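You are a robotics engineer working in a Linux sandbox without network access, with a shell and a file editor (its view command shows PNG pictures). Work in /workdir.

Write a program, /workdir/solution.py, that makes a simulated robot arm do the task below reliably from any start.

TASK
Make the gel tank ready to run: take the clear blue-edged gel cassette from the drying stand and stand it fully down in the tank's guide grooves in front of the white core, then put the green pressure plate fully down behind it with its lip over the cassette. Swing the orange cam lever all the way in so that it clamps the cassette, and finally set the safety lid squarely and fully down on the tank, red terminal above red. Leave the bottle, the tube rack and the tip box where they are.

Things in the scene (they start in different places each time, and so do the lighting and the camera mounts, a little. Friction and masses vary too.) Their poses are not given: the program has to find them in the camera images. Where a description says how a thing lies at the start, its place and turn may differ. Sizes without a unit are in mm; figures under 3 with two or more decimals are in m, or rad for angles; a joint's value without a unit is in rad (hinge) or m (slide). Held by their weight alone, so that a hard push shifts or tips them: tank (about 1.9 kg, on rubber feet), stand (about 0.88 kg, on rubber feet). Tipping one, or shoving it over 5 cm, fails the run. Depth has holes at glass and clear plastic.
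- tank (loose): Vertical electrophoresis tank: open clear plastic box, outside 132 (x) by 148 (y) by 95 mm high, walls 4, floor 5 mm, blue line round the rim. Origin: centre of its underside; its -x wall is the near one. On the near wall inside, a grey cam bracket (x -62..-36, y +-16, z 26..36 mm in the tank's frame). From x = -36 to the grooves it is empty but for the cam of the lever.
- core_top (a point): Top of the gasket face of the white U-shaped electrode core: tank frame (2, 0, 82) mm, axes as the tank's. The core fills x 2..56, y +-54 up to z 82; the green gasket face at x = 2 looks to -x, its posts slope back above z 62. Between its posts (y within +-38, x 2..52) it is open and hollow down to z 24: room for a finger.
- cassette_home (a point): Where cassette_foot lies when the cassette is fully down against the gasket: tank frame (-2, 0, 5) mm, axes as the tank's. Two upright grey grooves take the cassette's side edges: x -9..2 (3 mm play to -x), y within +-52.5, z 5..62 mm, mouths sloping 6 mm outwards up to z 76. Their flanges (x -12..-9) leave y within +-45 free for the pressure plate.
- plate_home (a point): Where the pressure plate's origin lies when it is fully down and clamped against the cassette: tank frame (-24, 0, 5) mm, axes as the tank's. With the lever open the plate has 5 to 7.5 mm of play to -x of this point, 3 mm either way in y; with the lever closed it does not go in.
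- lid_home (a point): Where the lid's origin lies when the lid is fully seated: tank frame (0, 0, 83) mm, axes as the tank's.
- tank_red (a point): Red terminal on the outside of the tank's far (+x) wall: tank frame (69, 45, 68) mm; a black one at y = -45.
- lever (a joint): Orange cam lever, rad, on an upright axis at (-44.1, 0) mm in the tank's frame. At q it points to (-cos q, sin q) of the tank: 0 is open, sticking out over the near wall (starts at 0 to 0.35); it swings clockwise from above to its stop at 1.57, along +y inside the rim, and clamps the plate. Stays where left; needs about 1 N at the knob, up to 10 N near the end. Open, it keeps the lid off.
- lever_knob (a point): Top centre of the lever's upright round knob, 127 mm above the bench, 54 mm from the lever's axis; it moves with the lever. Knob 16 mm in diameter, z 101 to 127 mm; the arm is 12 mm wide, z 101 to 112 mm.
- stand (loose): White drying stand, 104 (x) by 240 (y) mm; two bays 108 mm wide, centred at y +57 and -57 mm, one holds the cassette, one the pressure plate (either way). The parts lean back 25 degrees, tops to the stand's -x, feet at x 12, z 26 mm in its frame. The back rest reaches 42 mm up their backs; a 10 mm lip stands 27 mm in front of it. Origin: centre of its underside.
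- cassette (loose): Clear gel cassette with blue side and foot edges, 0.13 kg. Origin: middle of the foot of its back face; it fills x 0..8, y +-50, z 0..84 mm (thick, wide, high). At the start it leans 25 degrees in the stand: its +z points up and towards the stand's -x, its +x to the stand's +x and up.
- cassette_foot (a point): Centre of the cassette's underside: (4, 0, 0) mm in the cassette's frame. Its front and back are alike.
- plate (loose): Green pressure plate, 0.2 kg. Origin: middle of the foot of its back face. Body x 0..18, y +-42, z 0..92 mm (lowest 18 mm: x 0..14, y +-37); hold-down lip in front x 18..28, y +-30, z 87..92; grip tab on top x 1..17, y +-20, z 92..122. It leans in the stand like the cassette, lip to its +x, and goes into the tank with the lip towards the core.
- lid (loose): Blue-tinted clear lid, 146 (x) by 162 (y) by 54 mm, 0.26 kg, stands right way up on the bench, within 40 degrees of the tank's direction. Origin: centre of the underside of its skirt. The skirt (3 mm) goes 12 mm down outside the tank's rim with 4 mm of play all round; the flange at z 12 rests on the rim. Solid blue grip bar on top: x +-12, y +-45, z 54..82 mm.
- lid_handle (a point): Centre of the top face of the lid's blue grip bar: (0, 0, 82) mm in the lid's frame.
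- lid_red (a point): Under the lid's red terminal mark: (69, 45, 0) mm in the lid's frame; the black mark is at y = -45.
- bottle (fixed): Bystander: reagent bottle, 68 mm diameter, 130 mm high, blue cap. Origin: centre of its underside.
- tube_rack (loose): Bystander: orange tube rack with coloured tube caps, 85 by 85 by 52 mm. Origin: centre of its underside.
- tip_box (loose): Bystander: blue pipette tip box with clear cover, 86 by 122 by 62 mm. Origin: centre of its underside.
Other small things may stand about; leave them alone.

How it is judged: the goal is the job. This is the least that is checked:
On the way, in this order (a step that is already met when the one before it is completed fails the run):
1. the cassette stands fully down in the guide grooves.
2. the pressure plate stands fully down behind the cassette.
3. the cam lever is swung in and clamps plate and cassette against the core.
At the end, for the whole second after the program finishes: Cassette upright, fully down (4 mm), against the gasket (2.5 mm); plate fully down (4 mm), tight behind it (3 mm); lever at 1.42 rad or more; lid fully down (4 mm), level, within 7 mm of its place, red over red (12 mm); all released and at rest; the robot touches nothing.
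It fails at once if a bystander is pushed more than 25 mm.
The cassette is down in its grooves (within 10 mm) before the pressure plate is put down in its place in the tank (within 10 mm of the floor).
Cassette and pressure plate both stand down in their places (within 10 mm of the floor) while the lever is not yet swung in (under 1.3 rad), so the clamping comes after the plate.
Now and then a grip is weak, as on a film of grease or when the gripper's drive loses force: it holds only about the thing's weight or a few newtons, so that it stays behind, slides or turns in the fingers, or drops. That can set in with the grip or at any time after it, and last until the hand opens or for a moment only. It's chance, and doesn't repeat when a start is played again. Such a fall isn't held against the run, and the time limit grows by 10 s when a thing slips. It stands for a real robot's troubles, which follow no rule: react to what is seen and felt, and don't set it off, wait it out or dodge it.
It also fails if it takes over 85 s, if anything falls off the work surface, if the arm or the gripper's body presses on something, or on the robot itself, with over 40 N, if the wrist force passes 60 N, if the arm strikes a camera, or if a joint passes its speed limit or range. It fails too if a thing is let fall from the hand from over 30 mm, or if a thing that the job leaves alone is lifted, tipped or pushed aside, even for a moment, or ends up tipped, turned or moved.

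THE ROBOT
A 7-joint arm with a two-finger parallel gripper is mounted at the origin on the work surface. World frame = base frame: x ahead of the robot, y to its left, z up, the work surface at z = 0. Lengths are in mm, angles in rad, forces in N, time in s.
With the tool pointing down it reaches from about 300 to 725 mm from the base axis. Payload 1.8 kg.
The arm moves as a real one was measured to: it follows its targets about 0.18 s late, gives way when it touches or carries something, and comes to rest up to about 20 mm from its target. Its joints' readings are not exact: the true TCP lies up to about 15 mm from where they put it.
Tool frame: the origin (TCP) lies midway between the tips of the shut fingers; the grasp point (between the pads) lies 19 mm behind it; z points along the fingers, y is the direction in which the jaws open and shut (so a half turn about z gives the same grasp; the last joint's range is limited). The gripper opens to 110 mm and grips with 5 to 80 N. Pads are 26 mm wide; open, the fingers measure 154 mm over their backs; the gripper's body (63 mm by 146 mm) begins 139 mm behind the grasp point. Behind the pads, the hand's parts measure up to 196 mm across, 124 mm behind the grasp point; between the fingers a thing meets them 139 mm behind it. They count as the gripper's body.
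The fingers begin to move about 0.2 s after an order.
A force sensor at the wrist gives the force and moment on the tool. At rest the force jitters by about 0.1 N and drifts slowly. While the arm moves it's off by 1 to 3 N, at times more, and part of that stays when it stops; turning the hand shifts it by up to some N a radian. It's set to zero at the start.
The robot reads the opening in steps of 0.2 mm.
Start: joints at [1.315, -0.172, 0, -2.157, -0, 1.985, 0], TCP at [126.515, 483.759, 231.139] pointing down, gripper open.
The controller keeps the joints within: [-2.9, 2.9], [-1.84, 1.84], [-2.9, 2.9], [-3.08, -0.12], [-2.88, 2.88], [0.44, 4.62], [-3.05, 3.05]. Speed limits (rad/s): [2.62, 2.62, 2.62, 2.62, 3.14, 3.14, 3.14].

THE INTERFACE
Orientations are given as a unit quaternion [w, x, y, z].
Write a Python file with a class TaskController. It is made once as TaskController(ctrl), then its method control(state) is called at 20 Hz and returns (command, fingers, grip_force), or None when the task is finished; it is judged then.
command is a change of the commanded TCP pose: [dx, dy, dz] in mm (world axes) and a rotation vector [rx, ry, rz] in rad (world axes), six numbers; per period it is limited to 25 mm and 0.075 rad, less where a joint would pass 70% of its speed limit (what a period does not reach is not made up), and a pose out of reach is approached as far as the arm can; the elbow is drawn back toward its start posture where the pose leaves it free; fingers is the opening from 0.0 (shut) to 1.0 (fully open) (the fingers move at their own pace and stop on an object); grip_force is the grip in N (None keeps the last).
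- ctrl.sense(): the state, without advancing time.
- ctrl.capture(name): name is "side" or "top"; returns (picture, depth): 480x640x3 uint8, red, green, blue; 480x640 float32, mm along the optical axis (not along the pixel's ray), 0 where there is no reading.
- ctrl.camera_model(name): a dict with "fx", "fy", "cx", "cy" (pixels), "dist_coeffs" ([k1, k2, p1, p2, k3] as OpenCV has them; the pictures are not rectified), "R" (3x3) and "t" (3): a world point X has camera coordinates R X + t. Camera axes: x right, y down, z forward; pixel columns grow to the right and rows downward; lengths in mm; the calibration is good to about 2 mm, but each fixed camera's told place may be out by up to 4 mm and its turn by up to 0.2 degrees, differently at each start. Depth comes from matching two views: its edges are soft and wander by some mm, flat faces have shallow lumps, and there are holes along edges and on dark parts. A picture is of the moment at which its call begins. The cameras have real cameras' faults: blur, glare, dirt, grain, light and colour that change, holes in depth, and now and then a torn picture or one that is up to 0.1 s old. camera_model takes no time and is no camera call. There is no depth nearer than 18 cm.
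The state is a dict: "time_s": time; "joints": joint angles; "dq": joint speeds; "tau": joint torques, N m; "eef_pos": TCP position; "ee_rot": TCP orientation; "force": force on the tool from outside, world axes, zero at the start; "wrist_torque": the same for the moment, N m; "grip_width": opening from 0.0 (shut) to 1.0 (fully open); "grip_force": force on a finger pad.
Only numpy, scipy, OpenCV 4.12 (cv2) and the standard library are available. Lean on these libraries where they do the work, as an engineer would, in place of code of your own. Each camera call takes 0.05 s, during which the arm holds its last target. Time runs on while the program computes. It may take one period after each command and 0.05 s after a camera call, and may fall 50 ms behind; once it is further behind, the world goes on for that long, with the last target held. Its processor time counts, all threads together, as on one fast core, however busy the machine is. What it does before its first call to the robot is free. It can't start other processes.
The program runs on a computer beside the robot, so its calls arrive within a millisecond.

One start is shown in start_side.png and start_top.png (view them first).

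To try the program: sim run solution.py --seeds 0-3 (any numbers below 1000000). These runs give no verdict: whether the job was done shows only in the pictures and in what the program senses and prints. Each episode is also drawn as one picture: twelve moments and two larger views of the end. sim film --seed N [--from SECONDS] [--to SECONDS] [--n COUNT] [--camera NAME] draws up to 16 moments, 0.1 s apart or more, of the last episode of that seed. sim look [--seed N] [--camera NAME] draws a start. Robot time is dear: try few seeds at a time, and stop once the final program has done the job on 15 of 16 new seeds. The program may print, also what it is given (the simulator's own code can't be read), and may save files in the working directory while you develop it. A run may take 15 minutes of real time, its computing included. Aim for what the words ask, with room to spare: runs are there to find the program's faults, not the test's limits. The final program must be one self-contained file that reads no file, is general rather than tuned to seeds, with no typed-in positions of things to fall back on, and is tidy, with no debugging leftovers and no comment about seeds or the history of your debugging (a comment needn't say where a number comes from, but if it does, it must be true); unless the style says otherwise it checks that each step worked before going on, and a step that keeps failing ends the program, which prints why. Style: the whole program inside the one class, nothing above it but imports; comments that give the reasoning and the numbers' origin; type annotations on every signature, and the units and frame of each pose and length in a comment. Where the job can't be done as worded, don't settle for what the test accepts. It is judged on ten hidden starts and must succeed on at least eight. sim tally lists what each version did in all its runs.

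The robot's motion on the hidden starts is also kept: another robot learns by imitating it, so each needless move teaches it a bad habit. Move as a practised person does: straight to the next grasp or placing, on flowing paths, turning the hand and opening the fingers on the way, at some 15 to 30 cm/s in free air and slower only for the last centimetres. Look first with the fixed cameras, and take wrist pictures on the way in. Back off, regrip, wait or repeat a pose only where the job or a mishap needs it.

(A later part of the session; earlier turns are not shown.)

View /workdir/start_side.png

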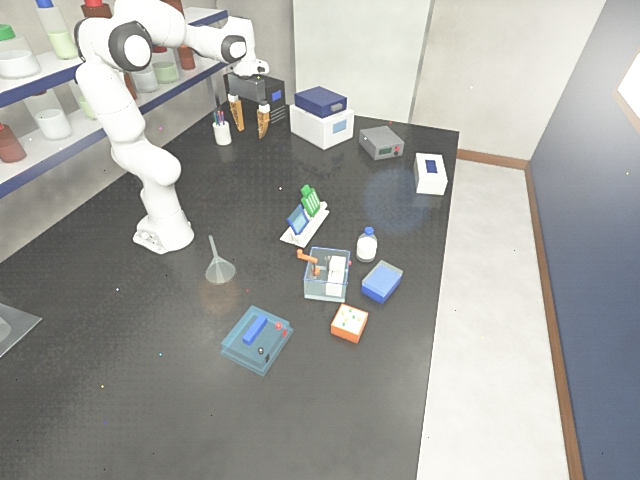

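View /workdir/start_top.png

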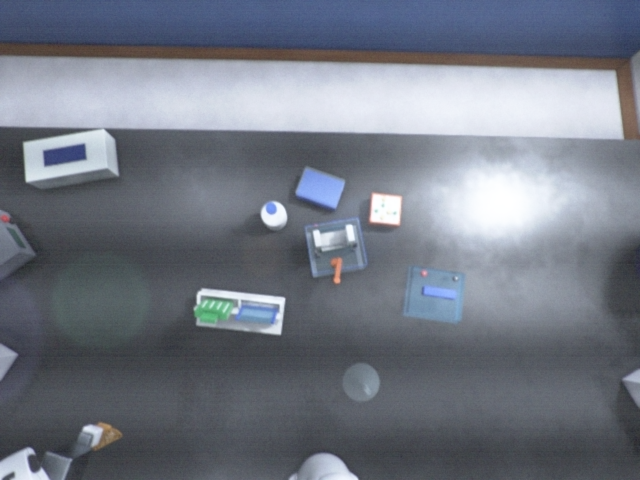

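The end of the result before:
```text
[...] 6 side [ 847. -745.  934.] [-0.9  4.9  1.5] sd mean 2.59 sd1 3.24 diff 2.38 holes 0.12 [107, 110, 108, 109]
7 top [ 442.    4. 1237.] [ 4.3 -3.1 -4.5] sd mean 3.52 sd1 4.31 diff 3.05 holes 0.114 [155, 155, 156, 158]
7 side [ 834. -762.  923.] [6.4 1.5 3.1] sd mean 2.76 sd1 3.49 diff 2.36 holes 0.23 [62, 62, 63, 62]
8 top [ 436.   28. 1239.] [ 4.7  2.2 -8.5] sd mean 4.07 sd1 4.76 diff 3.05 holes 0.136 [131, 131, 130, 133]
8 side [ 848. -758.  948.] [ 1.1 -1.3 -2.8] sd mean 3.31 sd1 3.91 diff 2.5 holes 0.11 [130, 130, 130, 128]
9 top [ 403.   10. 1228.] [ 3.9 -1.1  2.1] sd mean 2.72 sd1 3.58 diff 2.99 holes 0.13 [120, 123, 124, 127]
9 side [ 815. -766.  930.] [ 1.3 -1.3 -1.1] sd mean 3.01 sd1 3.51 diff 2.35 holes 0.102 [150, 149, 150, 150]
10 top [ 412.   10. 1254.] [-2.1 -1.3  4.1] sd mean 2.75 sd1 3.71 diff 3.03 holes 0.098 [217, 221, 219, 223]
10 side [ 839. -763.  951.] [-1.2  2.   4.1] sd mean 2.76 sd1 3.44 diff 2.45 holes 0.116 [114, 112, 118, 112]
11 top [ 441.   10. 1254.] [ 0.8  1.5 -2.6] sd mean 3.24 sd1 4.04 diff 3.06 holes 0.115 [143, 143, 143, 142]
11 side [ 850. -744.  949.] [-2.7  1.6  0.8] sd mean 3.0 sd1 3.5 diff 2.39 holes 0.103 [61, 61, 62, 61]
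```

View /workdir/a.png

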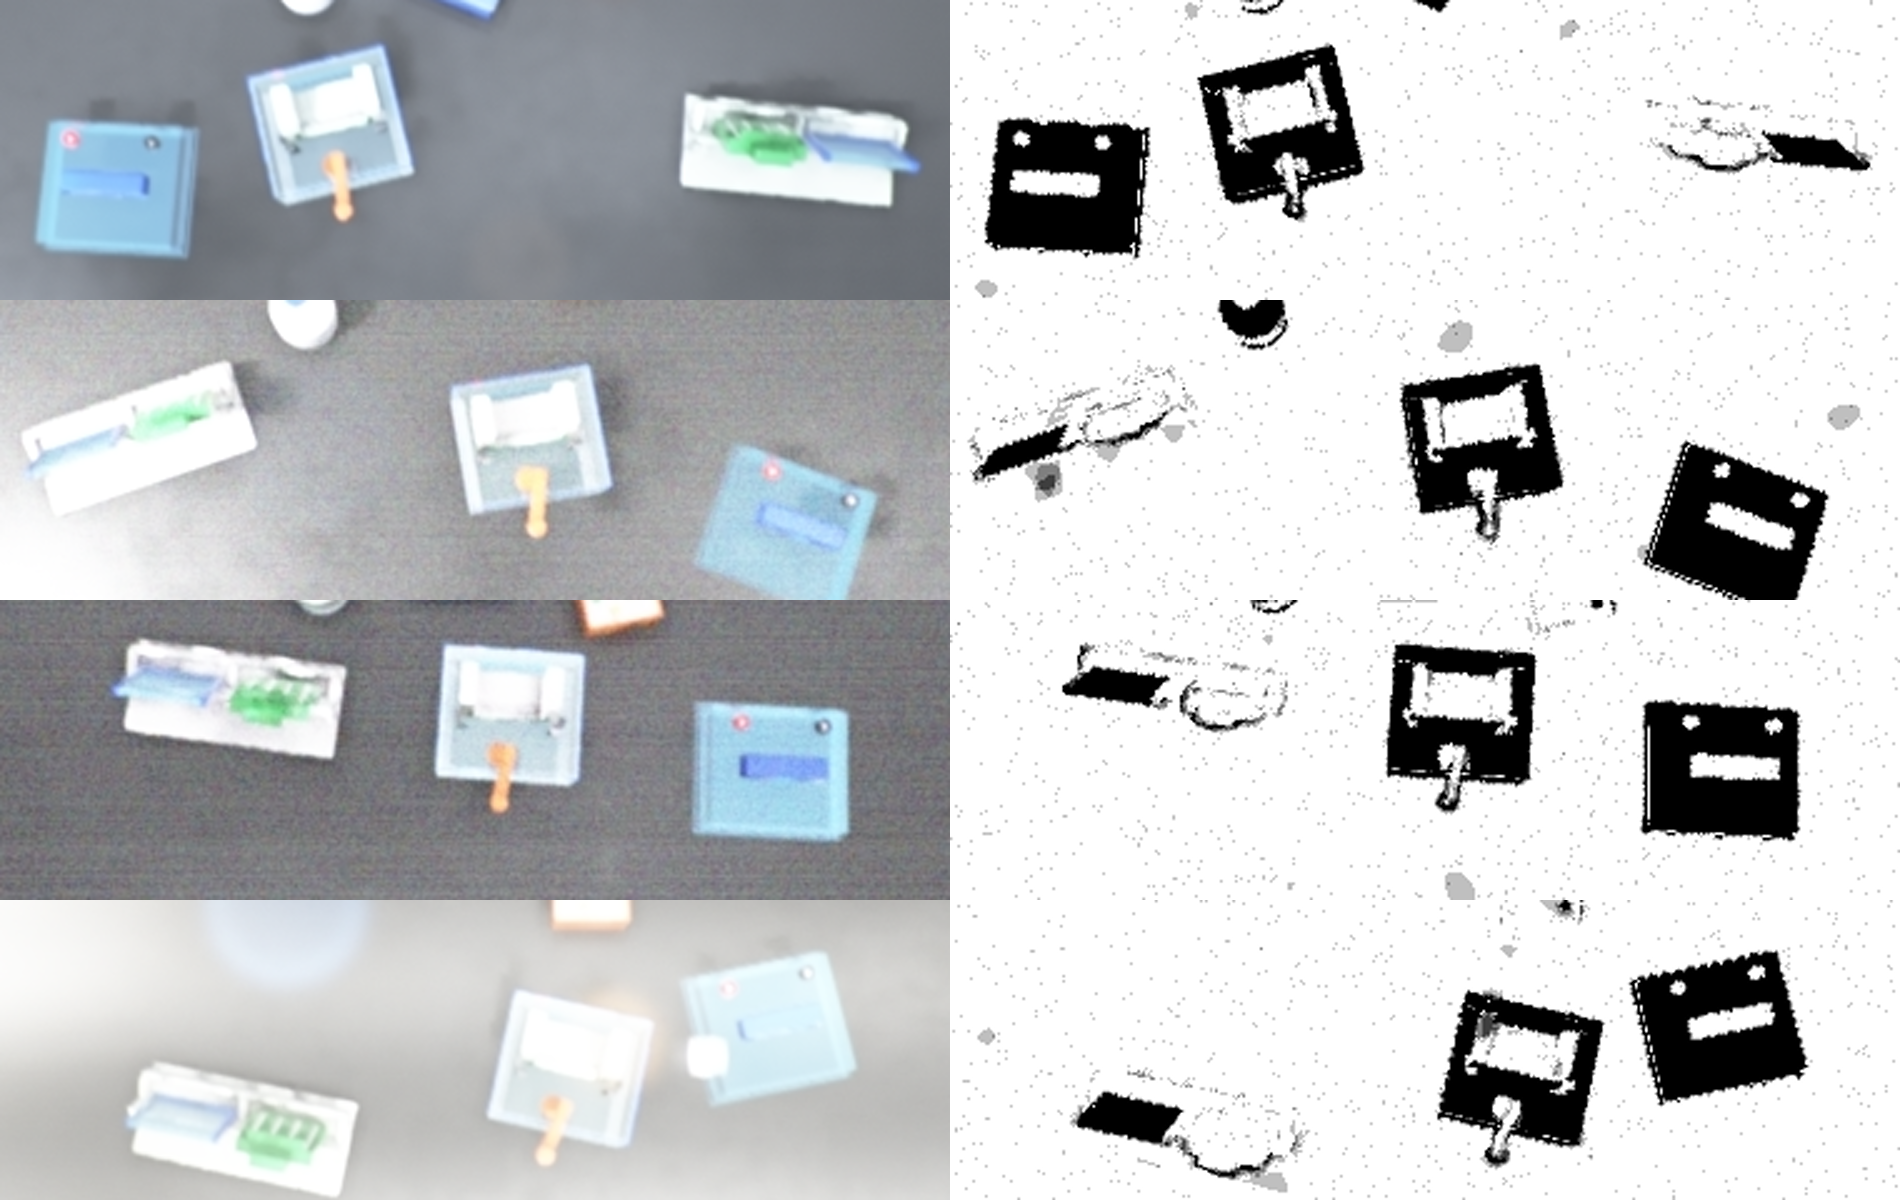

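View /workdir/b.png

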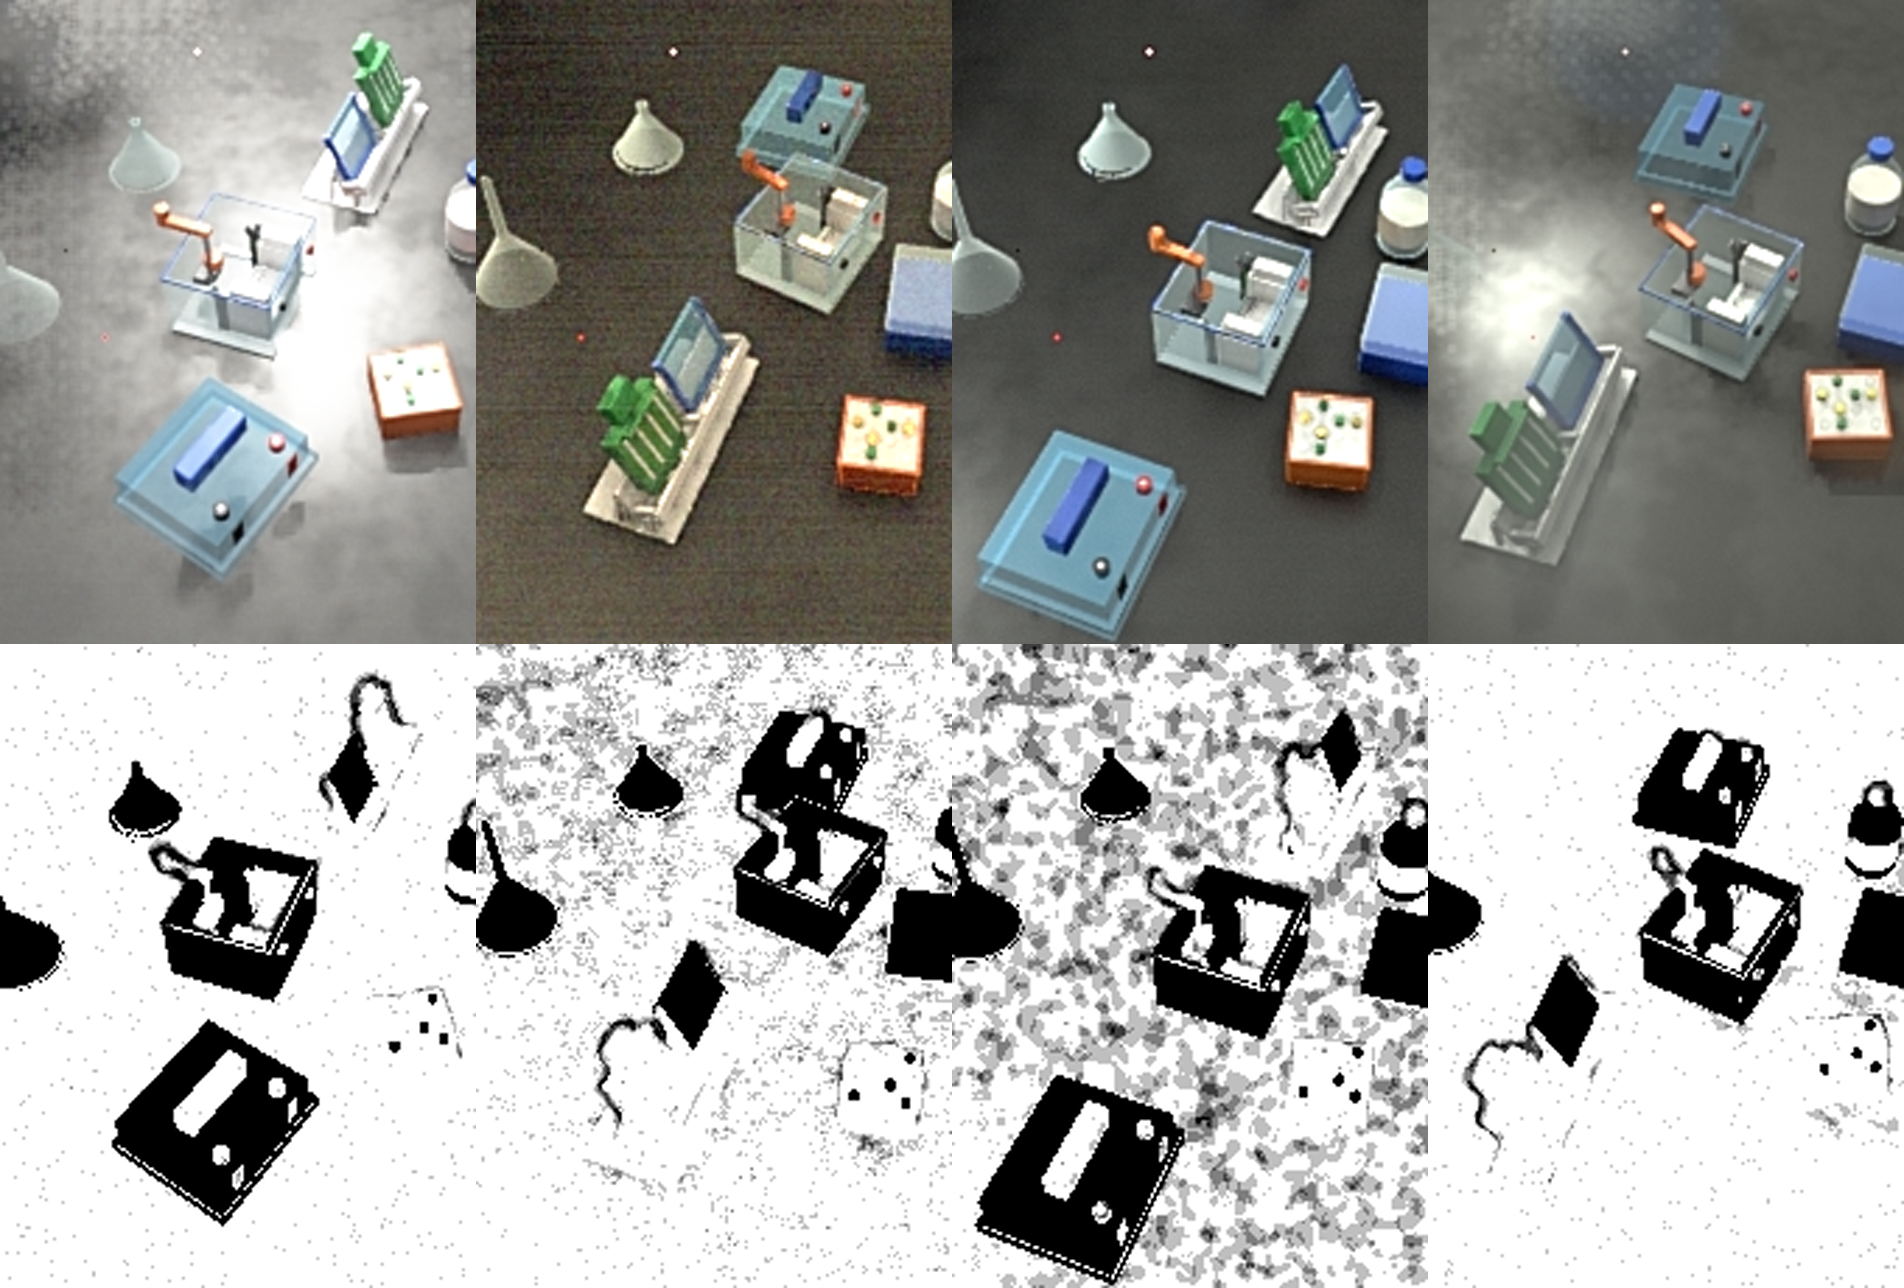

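```bash
cd /workdir; mkdir -p d2; cat > mv.py <<'E'
import numpy as np, pickle, os, time
from scipy.spatial.transform import Rotation as Rot
def RR(yaw,tilt=0,y0=0):
    return Rot.from_euler('z',y0,degrees=True)*Rot.from_euler('y',-tilt,degrees=True)*Rot.from_euler('z',yaw,degrees=True)*Rot.from_euler('x',np.pi)
class TaskController:
    def __init__(self, ctrl):
        self.c=ctrl; self.g=self.job(); self.log=[]; self.shots=[]
    def control(self, s):
        self.s=s
        r=next(self.g,None)
        if r is None:
            pickle.dump(dict(log=self.log,shots=self.shots,m={n:self.c.camera_model(n) for n in('top','side')}),open(f'/workdir/d2/m{int(time.time()*1000)}.pkl','wb'))
        else: self.log.append((s,self.p.copy(),self.R.as_quat(),self.f))
        return r
    def shot(self):
        self.shots.append(dict(state=self.c.sense(),**{n:[self.c.capture(n) for _ in range(2)] for n in('top','side')}))
    def go(self,p,R,T,f,hold=1.0):
        p0,R0=self.p.copy(),self.R; rv=(R*R0.inv()).as_rotvec(); n=int(T*20); self.f=f
        for i in range(1,n+1+int(hold*20)):
            u=min(i/n,1); u=u**3*(10-15*u+6*u*u)
            pn=p0+u*(np.array(p)-p0); Rn=Rot.from_rotvec(u*rv)*R0
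            c=np.r_[pn-self.p,(Rn*self.R.inv()).as_rotvec()]; self.p,self.R=pn,Rn
            yield c,f,20
    def job(self):
        self.p=np.array([126.515,483.759,231.139]); self.R=RR(np.degrees(1.315)); self.f=1
        self.shot()
        for p,R,T,f in [((480,270,200),RR(90,25),2.2,.4),((520,0,220),RR(90),2,.08),((520,0,180),RR(90),1,.08),((524,0,180),RR(90),.5,.08),((524,4,180),RR(90),.5,0),((480,-270,200),RR(90,25),2.2,.4),((480,-270,200),RR(0,25),2.2,.6),((520,0,200),RR(0),2,.4),((520,0,200),RR(-90),2,.4),((450,300,170),RR(-90),2,.4),((450,-300,170),RR(-90),3,1)]:
            yield from self.go(p,R,T,f)
            self.shot()
E
sim run mv.py --seeds 0-1; sim run mv.py --seeds 2-3; ls d2 pics
```

```text
seed 0: stopped at 33.00 s: the program stopped with an error, or used up its computing time (33.0 s)
  peaks (forces smoothed over 0.04 s; joint_speed as a share of its limit): {'wrist_N': 0.97, 'joint_speed': 0.46}
  printed:
    Traceback (most recent call last):
      File "/workdir/mv.py", line 12, in control
        pickle.dump(dict(log=self.log,shots=self.shots,m={n:self.c.camera_model(n) for n in('top','side')}),open(f'/workdir/d2/m{int(time.time()*1000)}.pkl','wb'))
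        ~~~~~~~~~~~^^^^^^^^^^^^^^^^^^^^^^^^^^^^^^^^^^^^^^^^^^^^^^^^^^^^^^^^^^^^^^^^^^^^^^^^^^^^^^^^^^^^^^^^^^^^^^^^^^^^^^^^^^^^^^^^^^^^^^^^^^^^^^^^^^^^^^^^^^^^^^^^
    OSError: [Errno 27] File too large
seed 1: stopped at 33.00 s: the program stopped with an error, or used up its computing time (33.0 s)
  peaks (forces smoothed over 0.04 s; joint_speed as a share of its limit): {'wrist_N': 0.97, 'joint_speed': 0.46}
  printed:
    Traceback (most recent call last):
      File "/workdir/mv.py", line 12, in control
        pickle.dump(dict(log=self.log,shots=self.shots,m={n:self.c.camera_model(n) for n in('top','side')}),open(f'/workdir/d2/m{int(time.time()*1000)}.pkl','wb'))
        ~~~~~~~~~~~^^^^^^^^^^^^^^^^^^^^^^^^^^^^^^^^^^^^^^^^^^^^^^^^^^^^^^^^^^^^^^^^^^^^^^^^^^^^^^^^^^^^^^^^^^^^^^^^^^^^^^^^^^^^^^^^^^^^^^^^^^^^^^^^^^^^^^^^^^^^^^^^
    OSError: [Errno 27] File too large
seed 0 drawn, picture: /workdir/pics/film_14_0.png
seed 1 drawn, picture: /workdir/pics/film_14_1.png
2 run
seed 2: stopped at 33.00 s: the program stopped with an error, or used up its computing time (33.0 s)
  peaks (forces smoothed over 0.04 s; joint_speed as a share of its limit): {'wrist_N': 0.97, 'joint_speed': 0.46}
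  printed:
    Traceback (most recent call last):
      File "/workdir/mv.py", line 12, in control
        pickle.dump(dict(log=self.log,shots=self.shots,m={n:self.c.camera_model(n) for n in('top','side')}),open(f'/workdir/d2/m{int(time.time()*1000)}.pkl','wb'))
        ~~~~~~~~~~~^^^^^^^^^^^^^^^^^^^^^^^^^^^^^^^^^^^^^^^^^^^^^^^^^^^^^^^^^^^^^^^^^^^^^^^^^^^^^^^^^^^^^^^^^^^^^^^^^^^^^^^^^^^^^^^^^^^^^^^^^^^^^^^^^^^^^^^^^^^^^^^^
    OSError: [Errno 27] File too large
seed 3: stopped at 33.00 s: the program stopped with an error, or used up its computing time (33.0 s)
  peaks (forces smoothed over 0.04 s; joint_speed as a share of its limit): {'wrist_N': 0.97, 'joint_speed': 0.46}
  printed:
    Traceback (most recent call last):
      File "/workdir/mv.py", line 12, in control
        pickle.dump(dict(log=self.log,shots=self.shots,m={n:self.c.camera_model(n) for n in('top','side')}),open(f'/workdir/d2/m{int(time.time()*1000)}.pkl','wb'))
        ~~~~~~~~~~~^^^^^^^^^^^^^^^^^^^^^^^^^^^^^^^^^^^^^^^^^^^^^^^^^^^^^^^^^^^^^^^^^^^^^^^^^^^^^^^^^^^^^^^^^^^^^^^^^^^^^^^^^^^^^^^^^^^^^^^^^^^^^^^^^^^^^^^^^^^^^^^^
    OSError: [Errno 27] File too large
seed 2 drawn, picture: /workdir/pics/film_16_2.png
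seed 3 drawn, picture: /workdir/pics/film_16_3.png
2 run
d2:
m1799218482998.pkl
m1799218483718.pkl
m1799218515360.pkl
m1799218515471.pkl

pics:
film_14_0.png
film_14_1.png
film_16_2.png
film_16_3.png
look_1.png
```

```bash
cd /workdir; ls -la d2; df -h . | tail -1; cat > rec.py <<'E'
import pickle,glob,numpy as np
for i,f in enumerate(sorted(glob.glob('d2/m*.pkl'))):
    u=pickle._Unpickler(open(f,'rb'))
    try: u.load()
    except Exception as e: print(e)
    vals=list(u.memo.values())
    log=[v for v in vals if isinstance(v,list) and len(v)>300][0]
    shots=[v for v in vals if isinstance(v,dict) and 'state' in v and 'side' in v]
    print(len(log),len(shots))
    pickle.dump(dict(log=log,shots=shots),open(f'd2/r{i}.pkl','wb'))
E
python3 rec.py; cat > v4.py <<'E'
import pickle,numpy as np,cv2
from scipy.spatial.transform import Rotation as Rot
np.set_printoptions(precision=1,suppress=True,linewidth=200)
d=pickle.load(open('d2/r0.pkl','rb'))
for s,p,q,f in d['log'][:260:2]:
    R=Rot.from_quat(s['ee_rot'],scalar_first=True)
    print('%.2f'%s['time_s'],p,s['eef_pos']-p,np.degrees((R*Rot.from_quat(q).inv()).as_rotvec()),s['force'],round(s['grip_width']*110,1))
cv2.imwrite('a.png',np.vstack([np.hstack([d['shots'][min(i*3+j+1,len(d['shots'])-1)]['top'][0][0] for j in range(3)]) for i in range(2)])[...,::-1])
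E
python3 v4.py
```

View /workdir/pics/film_14_0.png

View /workdir/a.png

```text
total 262152
drwxr-xr-x 2 agent agent     4096 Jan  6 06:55 .
drwxr-xr-x 5 agent agent     4096 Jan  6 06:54 ..
-rw-r--r-- 1 agent agent 67108864 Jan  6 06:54 m1799218482998.pkl
-rw-r--r-- 1 agent agent 67108864 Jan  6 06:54 m1799218483718.pkl
-rw-r--r-- 1 agent agent 67108864 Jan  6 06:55 m1799218515360.pkl
-rw-r--r-- 1 agent agent 67108864 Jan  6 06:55 m1799218515471.pkl
/dev/vda        252G  2.6G   79G   4% /

612 7

612 7

612 7

612 7
0.00 [126.6 483.7 231.1] [-0.2 -0.4 -1.5] [-0.2  0.  -0. ] [0. 0. 0.] 110.0
0.30 [127.5 483.1 231.1] [-1.1  0.2 -1.4] [-0.1  0.1 -0. ] [-0.1  0.  -0. ] 110.0
0.40 [130.9 481.1 230.8] [-4.5  2.2 -1.1] [-0.1  0.3 -0.2] [0.  0.1 0.1] 110.0
0.50 [137.6 477.1 230.2] [-11.1   6.2  -0.6] [-0.1  0.8 -0.5] [-0.2  0.   0.1] 84.1
0.60 [148.2 470.6 229.2] [-21.   12.2   0.1] [ 0.   1.6 -1. ] [-0.6  0.1  0.1] 51.3
0.70 [163.1 461.6 227.9] [-32.2  19.1   0.3] [-0.   2.5 -1.8] [-1.4  0.3  0.2] 44.8
0.80 [182.1 450.2 226.2] [-42.1  26.1  -0.2] [-0.3  3.2 -2.4] [-1.4  0.7 -0.2] 44.0
0.90 [204.7 436.5 224.3] [-50.2  33.1  -0.8] [-0.4  3.9 -2.9] [-1.3  0.1 -0.3] 44.0
1.00 [230.5 420.9 222. ] [-56.4  39.1  -1. ] [-0.5  4.4 -3.3] [-0.4  0.9 -0.8] 44.0
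1.10 [258.6 403.9 219.5] [-61.   43.6  -0.5] [-0.4  4.8 -3.7] [-0.4  0.5 -0.4] 44.0
1.20 [288.2 386.  216.9] [-63.8  46.4   0.4] [-0.3  5.1 -4. ] [ 0.6  1.5 -0.4] 44.0
1.30 [318.3 367.8 214.2] [-65.   47.5   1.2] [-0.2  5.3 -4.2] [-1.6  0.1 -0.3] 44.0
1.40 [347.9 349.9 211.6] [-64.2  47.    1.7] [-0.1  5.3 -4.3] [-0.1  1.8 -0.5] 44.0
1.50 [376.  332.9 209.2] [-61.6  45.    1.6] [-0.   5.2 -4.3] [ 0.4  1.2 -0. ] 44.0
1.60 [401.8 317.3 206.9] [-57.3  41.6   1.1] [ 0.1  4.9 -4.2] [0.1 1.  0.5] 44.0
1.70 [424.5 303.6 204.9] [-51.5  37.    0.2] [ 0.1  4.6 -4. ] [ 0.3 -0.  -0.2] 44.0
1.80 [443.4 292.1 203.2] [-44.4  31.6  -0.9] [ 0.2  4.1 -3.7] [-0.2  0.6 -0.6] 44.0
1.90 [458.3 283.1 201.9] [-37.   25.3  -1.6] [ 0.2  3.6 -3.3] [ 1.  -0.4 -0.2] 44.0
2.00 [468.9 276.7 201. ] [-29.5  18.7  -1.7] [ 0.3  2.9 -2.9] [ 0.6 -0.6  0.1] 44.0
2.10 [475.7 272.6 200.4] [-22.3  12.2  -1.3] [ 0.4  2.3 -2.5] [ 0.2 -0.4  0.5] 44.0
2.20 [479.  270.6 200.1] [-15.6   6.7  -0.9] [ 0.5  1.7 -2.1] [-0.5 -0.8  0.1] 44.0
2.30 [480. 270. 200.] [-10.1   2.6  -1. ] [ 0.5  1.3 -1.8] [0.  0.2 0.3] 44.0
2.40 [480. 270. 200.] [-6.3  0.2 -1.5] [ 0.5  1.1 -1.6] [ 0.  -0.1 -0.4] 44.0
2.50 [480. 270. 200.] [-4.4 -0.9 -2. ] [ 0.5  0.9 -1.5] [-0.1 -0.2 -0.1] 44.0
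2.60 [480. 270. 200.] [-3.7 -1.  -2. ] [ 0.4  0.8 -1.4] [-0.1 -0.  -0.1] 44.0
2.70 [480. 270. 200.] [-3.6 -0.7 -1.8] [ 0.3  0.7 -1.3] [-0.1  0.4 -0.3] 44.0
2.80 [480. 270. 200.] [-3.4 -0.6 -1.4] [ 0.2  0.5 -1.2] [ 0.   0.2 -0.3] 44.0
2.90 [480. 270. 200.] [-3.  -0.9 -1.1] [ 0.1  0.4 -1.2] [-0.  -0.1  0. ] 44.0
3.00 [480. 270. 200.] [-2.5 -1.3 -0.9] [-0.   0.3 -1.1] [-0.2 -0.3 -0. ] 44.0
3.10 [480. 270. 200.] [-2.1 -1.8 -0.7] [-0.1  0.2 -1.1] [ 0.1  0.4 -0.1] 44.0
3.20 [480. 270. 200.] [-1.6 -2.2 -0.6] [-0.2  0.1 -1.1] [-0.2 -0.1 -0. ] 44.0
3.30 [480. 270. 200.] [-1.2 -2.5 -0.4] [-0.3 -0.  -1. ] [-0.1  0.1 -0.1] 44.0
3.40 [480. 270. 200.] [-1.1 -2.7 -0.4] [-0.3 -0.1 -1. ] [-0.2  0.1 -0. ] 44.0
3.70 [480.2 269.  200.1] [-1.2 -1.7 -0.4] [-0.4 -0.2 -1. ] [-0.3  0.2 -0.1] 44.0
3.80 [480.6 265.7 200.3] [-1.7  1.6 -0.7] [-0.4 -0.5 -1. ] [-0.3  0.2 -0.1] 44.0
3.90 [481.6 259.1 200.8] [-2.7  7.7 -1.3] [-0.4 -1.  -1. ] [-0.3  0.1 -0.3] 19.7
4.00 [483.2 248.7 201.6] [-3.9 16.2 -2.6] [-0.3 -1.6 -0.9] [-0.9  0.9 -0.1] 10.2
4.10 [485.3 234.5 202.6] [-5.  26.4 -4.6] [-0.3 -2.4 -0.8] [-0.3  0.3 -0. ] 9.0
4.20 [487.9 216.6 204. ] [-5.6 37.5 -7.3] [-0.2 -3.3 -0.7] [-0.1  0.4  0.5] 8.7
4.30 [491.  195.7 205.5] [ -5.5  47.5 -10.8] [ 0.  -4.1 -0.6] [-0.1  0.9  0.5] 8.7
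4.40 [494.5 172.4 207.2] [ -6.1  53.5 -14.4] [-0.  -4.7 -0.6] [-1.2  1.3 -0.3] 8.7
4.50 [498.1 147.6 209.1] [ -6.8  56.4 -16.1] [-0.2 -5.1 -0.7] [-0.2  0.7 -1. ] 8.7
4.60 [501.9 122.4 210.9] [ -7.3  57.2 -15.9] [-0.3 -5.4 -0.7] [ 0.5  0.9 -0.2] 8.7
4.70 [505.5  97.6 212.8] [ -7.8  56.2 -14.6] [-0.4 -5.5 -0.8] [ 0.  -0.8 -0. ] 8.7
4.80 [509.   74.3 214.5] [ -9.3  53.2 -12.5] [-0.3 -5.5 -0.8] [-0.2 -0.5 -0.8] 8.7
4.90 [512.1  53.4 216. ] [-11.5  48.6  -9.5] [-0.1 -5.3 -0.8] [ 0.5 -1.   0.7] 8.7
5.00 [514.7  35.5 217.4] [-13.   42.5  -6.8] [ 0.1 -5.  -0.8] [ 0.7 -1.1  0.4] 8.7
5.10 [516.8  21.3 218.4] [-13.1  35.2  -5.2] [ 0.2 -4.5 -0.8] [-1.2 -0.4 -0.8] 8.7
5.20 [518.4  10.9 219.2] [-12.1  27.1  -4.6] [ 0.2 -3.8 -0.8] [ 0.1 -1.7 -0.6] 8.7
5.30 [519.4   4.3 219.7] [-10.2  18.8  -4.7] [ 0.1 -3.  -0.8] [ 0.7 -1.  -0.3] 8.7
5.40 [519.8   1.  219.9] [-8.  11.  -5.1] [-0.1 -2.2 -0.8] [-0.4  0.1 -0.8] 8.7
5.50 [520.   0. 220.] [-5.8  4.5 -5.5] [-0.2 -1.5 -0.8] [-0.4 -0.7  0. ] 8.7
5.60 [520.   0. 220.] [-4.  -0.2 -6. ] [-0.3 -1.  -0.9] [-0.1 -0.4  0.2] 8.7
5.70 [520.   0. 220.] [-3.  -2.1 -6.2] [-0.4 -0.8 -0.9] [-0.1 -0.2  0. ] 8.7
5.80 [520.   0. 220.] [-2.6 -2.  -6.2] [-0.5 -0.7 -0.8] [ 0.1  0.1 -0.1] 8.7
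5.90 [520.   0. 220.] [-2.7 -1.3 -6. ] [-0.5 -0.7 -0.8] [-0.1 -0.   0.2] 8.7
6.00 [520.   0. 220.] [-2.8 -0.7 -5.7] [-0.5 -0.7 -0.8] [0.2 0.3 0.3] 8.7
6.10 [520.   0. 220.] [-2.9 -0.7 -5.4] [-0.5 -0.7 -0.8] [-0.1  0.4  0.1] 8.7
6.20 [520.   0. 220.] [-2.9 -0.8 -5.3] [-0.5 -0.7 -0.8] [-0.1  0.2  0.1] 8.7
6.30 [520.   0. 220.] [-2.9 -1.  -5.2] [-0.5 -0.7 -0.8] [-0.2  0.  -0. ] 8.7
6.40 [520.   0. 220.] [-3.  -1.2 -5.2] [-0.6 -0.7 -0.8] [-0.2  0.1 -0.1] 8.7
6.50 [520.   0. 220.] [-3.  -1.2 -5.3] [-0.6 -0.7 -0.8] [-0.1  0.3  0. ] 8.7
6.60 [520.   0. 220.] [-3.  -1.2 -5.3] [-0.6 -0.7 -0.8] [-0.1  0.1  0.1] 8.7
6.90 [520.    0.  218.9] [-3.1 -1.2 -4.4] [-0.6 -0.7 -0.8] [-0.3  0.   0.2] 8.7
7.00 [520.    0.  215.9] [-3.1 -1.2 -1.3] [-0.6 -0.7 -0.8] [-0.2  0.5  0.1] 8.7
7.10 [520.    0.  210.6] [-3.2 -1.2  3.6] [-0.6 -0.6 -0.8] [-0.2  0.4  0.4] 8.7
7.20 [520.    0.  203.7] [-3.5 -1.3  9.3] [-0.6 -0.5 -0.8] [-0.3  0.3  0.4] 8.7
7.30 [520.    0.  196.3] [-4.2 -1.6 13.9] [-0.7 -0.2 -0.8] [-0.2  0.   0.3] 8.7
7.40 [520.    0.  189.4] [-5.  -1.8 16.4] [-0.7  0.3 -0.8] [-0.3  0.3  1. ] 8.7
7.50 [520.    0.  184.1] [-4.5 -1.9 15.4] [-0.8  0.5 -0.8] [-0.2  0.2  0.5] 8.7
7.60 [520.    0.  181.1] [-3.9 -2.  11. ] [-0.8  0.6 -0.8] [-0.1  0.3 -0.4] 8.7
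7.70 [520.   0. 180.] [-3.8 -2.1  5.1] [-0.9  0.7 -0.8] [-0.2  0.4 -0.7] 8.7
7.80 [520.   0. 180.] [-4.  -2.3  0.2] [-0.9  0.8 -0.8] [ 0.1  0.5 -0.3] 8.7
7.90 [520.   0. 180.] [-4.3 -2.3 -2. ] [-1.   0.9 -0.8] [-0.2  0.4 -0.2] 8.7
8.00 [520.   0. 180.] [-4.2 -2.4 -2.2] [-0.9  0.9 -0.8] [-0.2  0.2  0.2] 8.7
8.10 [520.   0. 180.] [-4.2 -2.4 -2.1] [-0.9  0.9 -0.8] [0.1 0.3 0.2] 8.7
8.20 [520.   0. 180.] [-4.1 -2.4 -2.1] [-0.9  0.8 -0.8] [-0.   0.1  0.2] 8.7
8.30 [520.   0. 180.] [-4.1 -2.4 -2. ] [-0.9  0.8 -0.8] [0.1 0.1 0.1] 8.7
8.40 [520.   0. 180.] [-4.1 -2.4 -2. ] [-0.9  0.8 -0.8] [-0.1 -0.   0.1] 8.7
8.50 [520.   0. 180.] [-4.1 -2.4 -1.9] [-0.9  0.8 -0.8] [0.1 0.2 0.1] 8.7
8.60 [520.   0. 180.] [-4.1 -2.3 -1.9] [-0.9  0.8 -0.8] [-0.1  0.1  0.3] 8.7
8.70 [520.   0. 180.] [-4.1 -2.3 -1.9] [-0.9  0.8 -0.8] [-0.   0.1  0.1] 8.7
8.80 [520.   0. 180.] [-4.1 -2.3 -1.9] [-0.9  0.8 -0.8] [-0.   0.   0.2] 8.7
9.10 [520.7   0.  180. ] [-4.7 -2.3 -1.8] [-0.9  0.8 -0.8] [-0.1  0.3  0.2] 8.7
9.20 [522.   0. 180.] [-6.1 -2.3 -1.8] [-0.9  0.8 -0.8] [-0.1  0.1  0.1] 8.7
9.30 [523.3   0.  180. ] [-7.4 -2.2 -1.8] [-0.9  0.8 -0.8] [-0.1  0.   0.1] 8.7
9.40 [524.   0. 180.] [-7.7 -2.2 -1.7] [-0.9  0.8 -0.8] [-0.1  0.   0.2] 8.7
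9.50 [524.   0. 180.] [-7.5 -2.1 -1.6] [-0.9  0.7 -0.8] [-0.3  0.1 -0. ] 8.7
9.60 [524.   0. 180.] [-7.3 -2.1 -1.6] [-0.9  0.7 -0.8] [-0.  -0.   0.3] 8.7
9.70 [524.   0. 180.] [-7.2 -2.1 -1.7] [-0.9  0.7 -0.8] [-0.2 -0.   0.2] 8.7
9.80 [524.   0. 180.] [-7.2 -2.1 -1.8] [-0.9  0.7 -0.8] [-0.1  0.1 -0. ] 8.7
9.90 [524.   0. 180.] [-7.2 -2.1 -1.8] [-0.9  0.7 -0.8] [-0.2  0.1  0. ] 8.7
10.00 [524.   0. 180.] [-7.2 -2.1 -1.8] [-0.9  0.7 -0.8] [-0.1 -0.1  0.1] 8.7
10.10 [524.   0. 180.] [-7.2 -2.1 -1.8] [-0.9  0.7 -0.8] [-0.2 -0.1  0.2] 8.7
10.20 [524.   0. 180.] [-7.2 -2.1 -1.8] [-0.9  0.7 -0.8] [-0.2 -0.1  0.1] 8.7
10.30 [524.   0. 180.] [-7.2 -2.1 -1.8] [-0.9  0.7 -0.8] [-0.1 -0.1  0.2] 8.7
10.40 [524.   0. 180.] [-7.2 -2.1 -1.8] [-0.9  0.7 -0.8] [-0.2 -0.   0.2] 8.7
10.50 [524.   0. 180.] [-7.2 -2.1 -1.8] [-0.9  0.7 -0.8] [-0.1  0.1  0.3] 8.7
10.80 [524.    0.7 180. ] [-7.2 -2.8 -1.8] [-0.9  0.7 -0.8] [-0.2  0.   0. ] 8.7
10.90 [524.   2. 180.] [-7.2 -4.  -1.8] [-0.9  0.7 -0.8] [-0.   0.   0.3] 8.7
11.00 [524.    3.3 180. ] [-7.2 -5.  -1.8] [-0.9  0.7 -0.8] [ 0.1 -0.1 -0.1] 1.2
11.10 [524.   4. 180.] [-7.2 -4.7 -1.8] [-0.9  0.7 -0.7] [-0.1 -0.5 -0. ] 0.5
11.20 [524.   4. 180.] [-7.2 -3.4 -1.8] [-0.8  0.7 -0.6] [-0.4  0.3 -0.1] 0.5
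11.30 [524.   4. 180.] [-7.2 -2.3 -1.8] [-0.8  0.7 -0.5] [-0.4 -0.   0.2] 0.5
11.40 [524.   4. 180.] [-7.2 -1.9 -1.8] [-0.8  0.7 -0.4] [-0.3  0.   0.2] 0.5
11.50 [524.   4. 180.] [-7.2 -2.  -1.8] [-0.8  0.7 -0.5] [-0.3  0.2 -0.2] 0.5
11.60 [524.   4. 180.] [-7.2 -2.2 -1.9] [-0.8  0.7 -0.5] [-0.3  0.1  0. ] 0.5
11.70 [524.   4. 180.] [-7.2 -2.3 -1.8] [-0.8  0.7 -0.5] [-0.3 -0.  -0.1] 0.5
11.80 [524.   4. 180.] [-7.2 -2.4 -1.8] [-0.8  0.7 -0.5] [-0.   0.2  0.1] 0.5
11.90 [524.   4. 180.] [-7.2 -2.3 -1.8] [-0.8  0.7 -0.5] [-0.1  0.  -0.1] 0.5
12.00 [524.   4. 180.] [-7.2 -2.3 -1.8] [-0.8  0.7 -0.5] [-0.1  0.1  0. ] 0.5
12.10 [524.   4. 180.] [-7.2 -2.3 -1.8] [-0.9  0.7 -0.5] [-0.2 -0.  -0.1] 0.5
12.20 [524.   4. 180.] [-7.2 -2.2 -1.8] [-0.9  0.7 -0.5] [-0.1  0.1  0.1] 0.5
12.50 [523.9   3.2 180.1] [-7.1 -1.5 -1.9] [-0.9  0.8 -0.5] [-0.   0.1  0.1] 0.5
12.60 [523.5   0.6 180.2] [-6.7  1.1 -2.1] [-0.9  1.  -0.5] [0.1 0.2 0.1] 0.5
12.70 [522.6  -4.6 180.6] [-5.5  5.8 -2.4] [-0.9  1.4 -0.6] [-0.2  0.1 -0. ] 26.4
12.80 [521.3 -12.8 181.2] [-3.2 12.5 -2.8] [-0.8  2.  -0.7] [-0.4  0.8  0.1] 41.8
12.90 [519.4 -24.4 182.1] [ 0.4 20.3 -3.6] [-0.8  2.8 -0.7] [-0.2  0.8  0.1] 43.8
13.00 [517.1 -39.1 183.1] [ 5.  28.4 -5.8] [-0.8  3.6 -0.7] [0.4 0.2 0.2] 44.0
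13.10 [514.3 -56.6 184.4] [ 9.1 35.9 -8.6] [-0.8  4.4 -0.7] [ 0.6  1.5 -0.5] 44.0
13.20 [511.1 -76.6 185.9] [ 12.1  41.9 -10.5] [-0.7  5.1 -0.7] [0.1 0.9 0.4] 44.0
13.30 [507.6 -98.4 187.5] [ 14.   45.8 -11.2] [-0.7  5.7 -0.7] [ 1.3  0.6 -0.8] 44.0
13.40 [ 503.9 -121.3  189.1] [ 14.9  47.6 -10.9] [-0.7  6.1 -0.8] [ 0.8  0.5 -0.2] 44.0
13.50 [ 500.1 -144.7  190.9] [ 14.7  47.9 -10.2] [-0.7  6.3 -0.8] [-0.4  0.7 -0.2] 44.0
13.60 [ 496.4 -167.6  192.5] [13.8 47.2 -9.7] [-0.6  6.3 -0.8] [-0.3  0.5 -1. ] 44.0
13.70 [ 492.9 -189.4  194.1] [12.4 45.4 -9.4] [-0.5  6.2 -0.8] [-0.2 -0.2 -0. ] 44.0
13.80 [ 489.7 -209.4  195.6] [10.6 42.3 -9.3] [-0.3  5.9 -0.9] [-1.1 -1.6  1.1] 44.0
13.90 [ 486.9 -226.9  196.9] [ 8.5 38.1 -9.2] [-0.2  5.5 -0.8] [-1.1 -1.1  0.4] 44.0
14.00 [ 484.6 -241.6  197.9] [ 6.4 32.9 -9.1] [-0.   5.  -0.8] [-0.9  0.3  1.3] 44.0
14.10 [ 482.7 -253.2  198.8] [ 4.4 26.9 -8.9] [ 0.1  4.4 -0.8] [-0.9  0.1  1.3] 44.0
```

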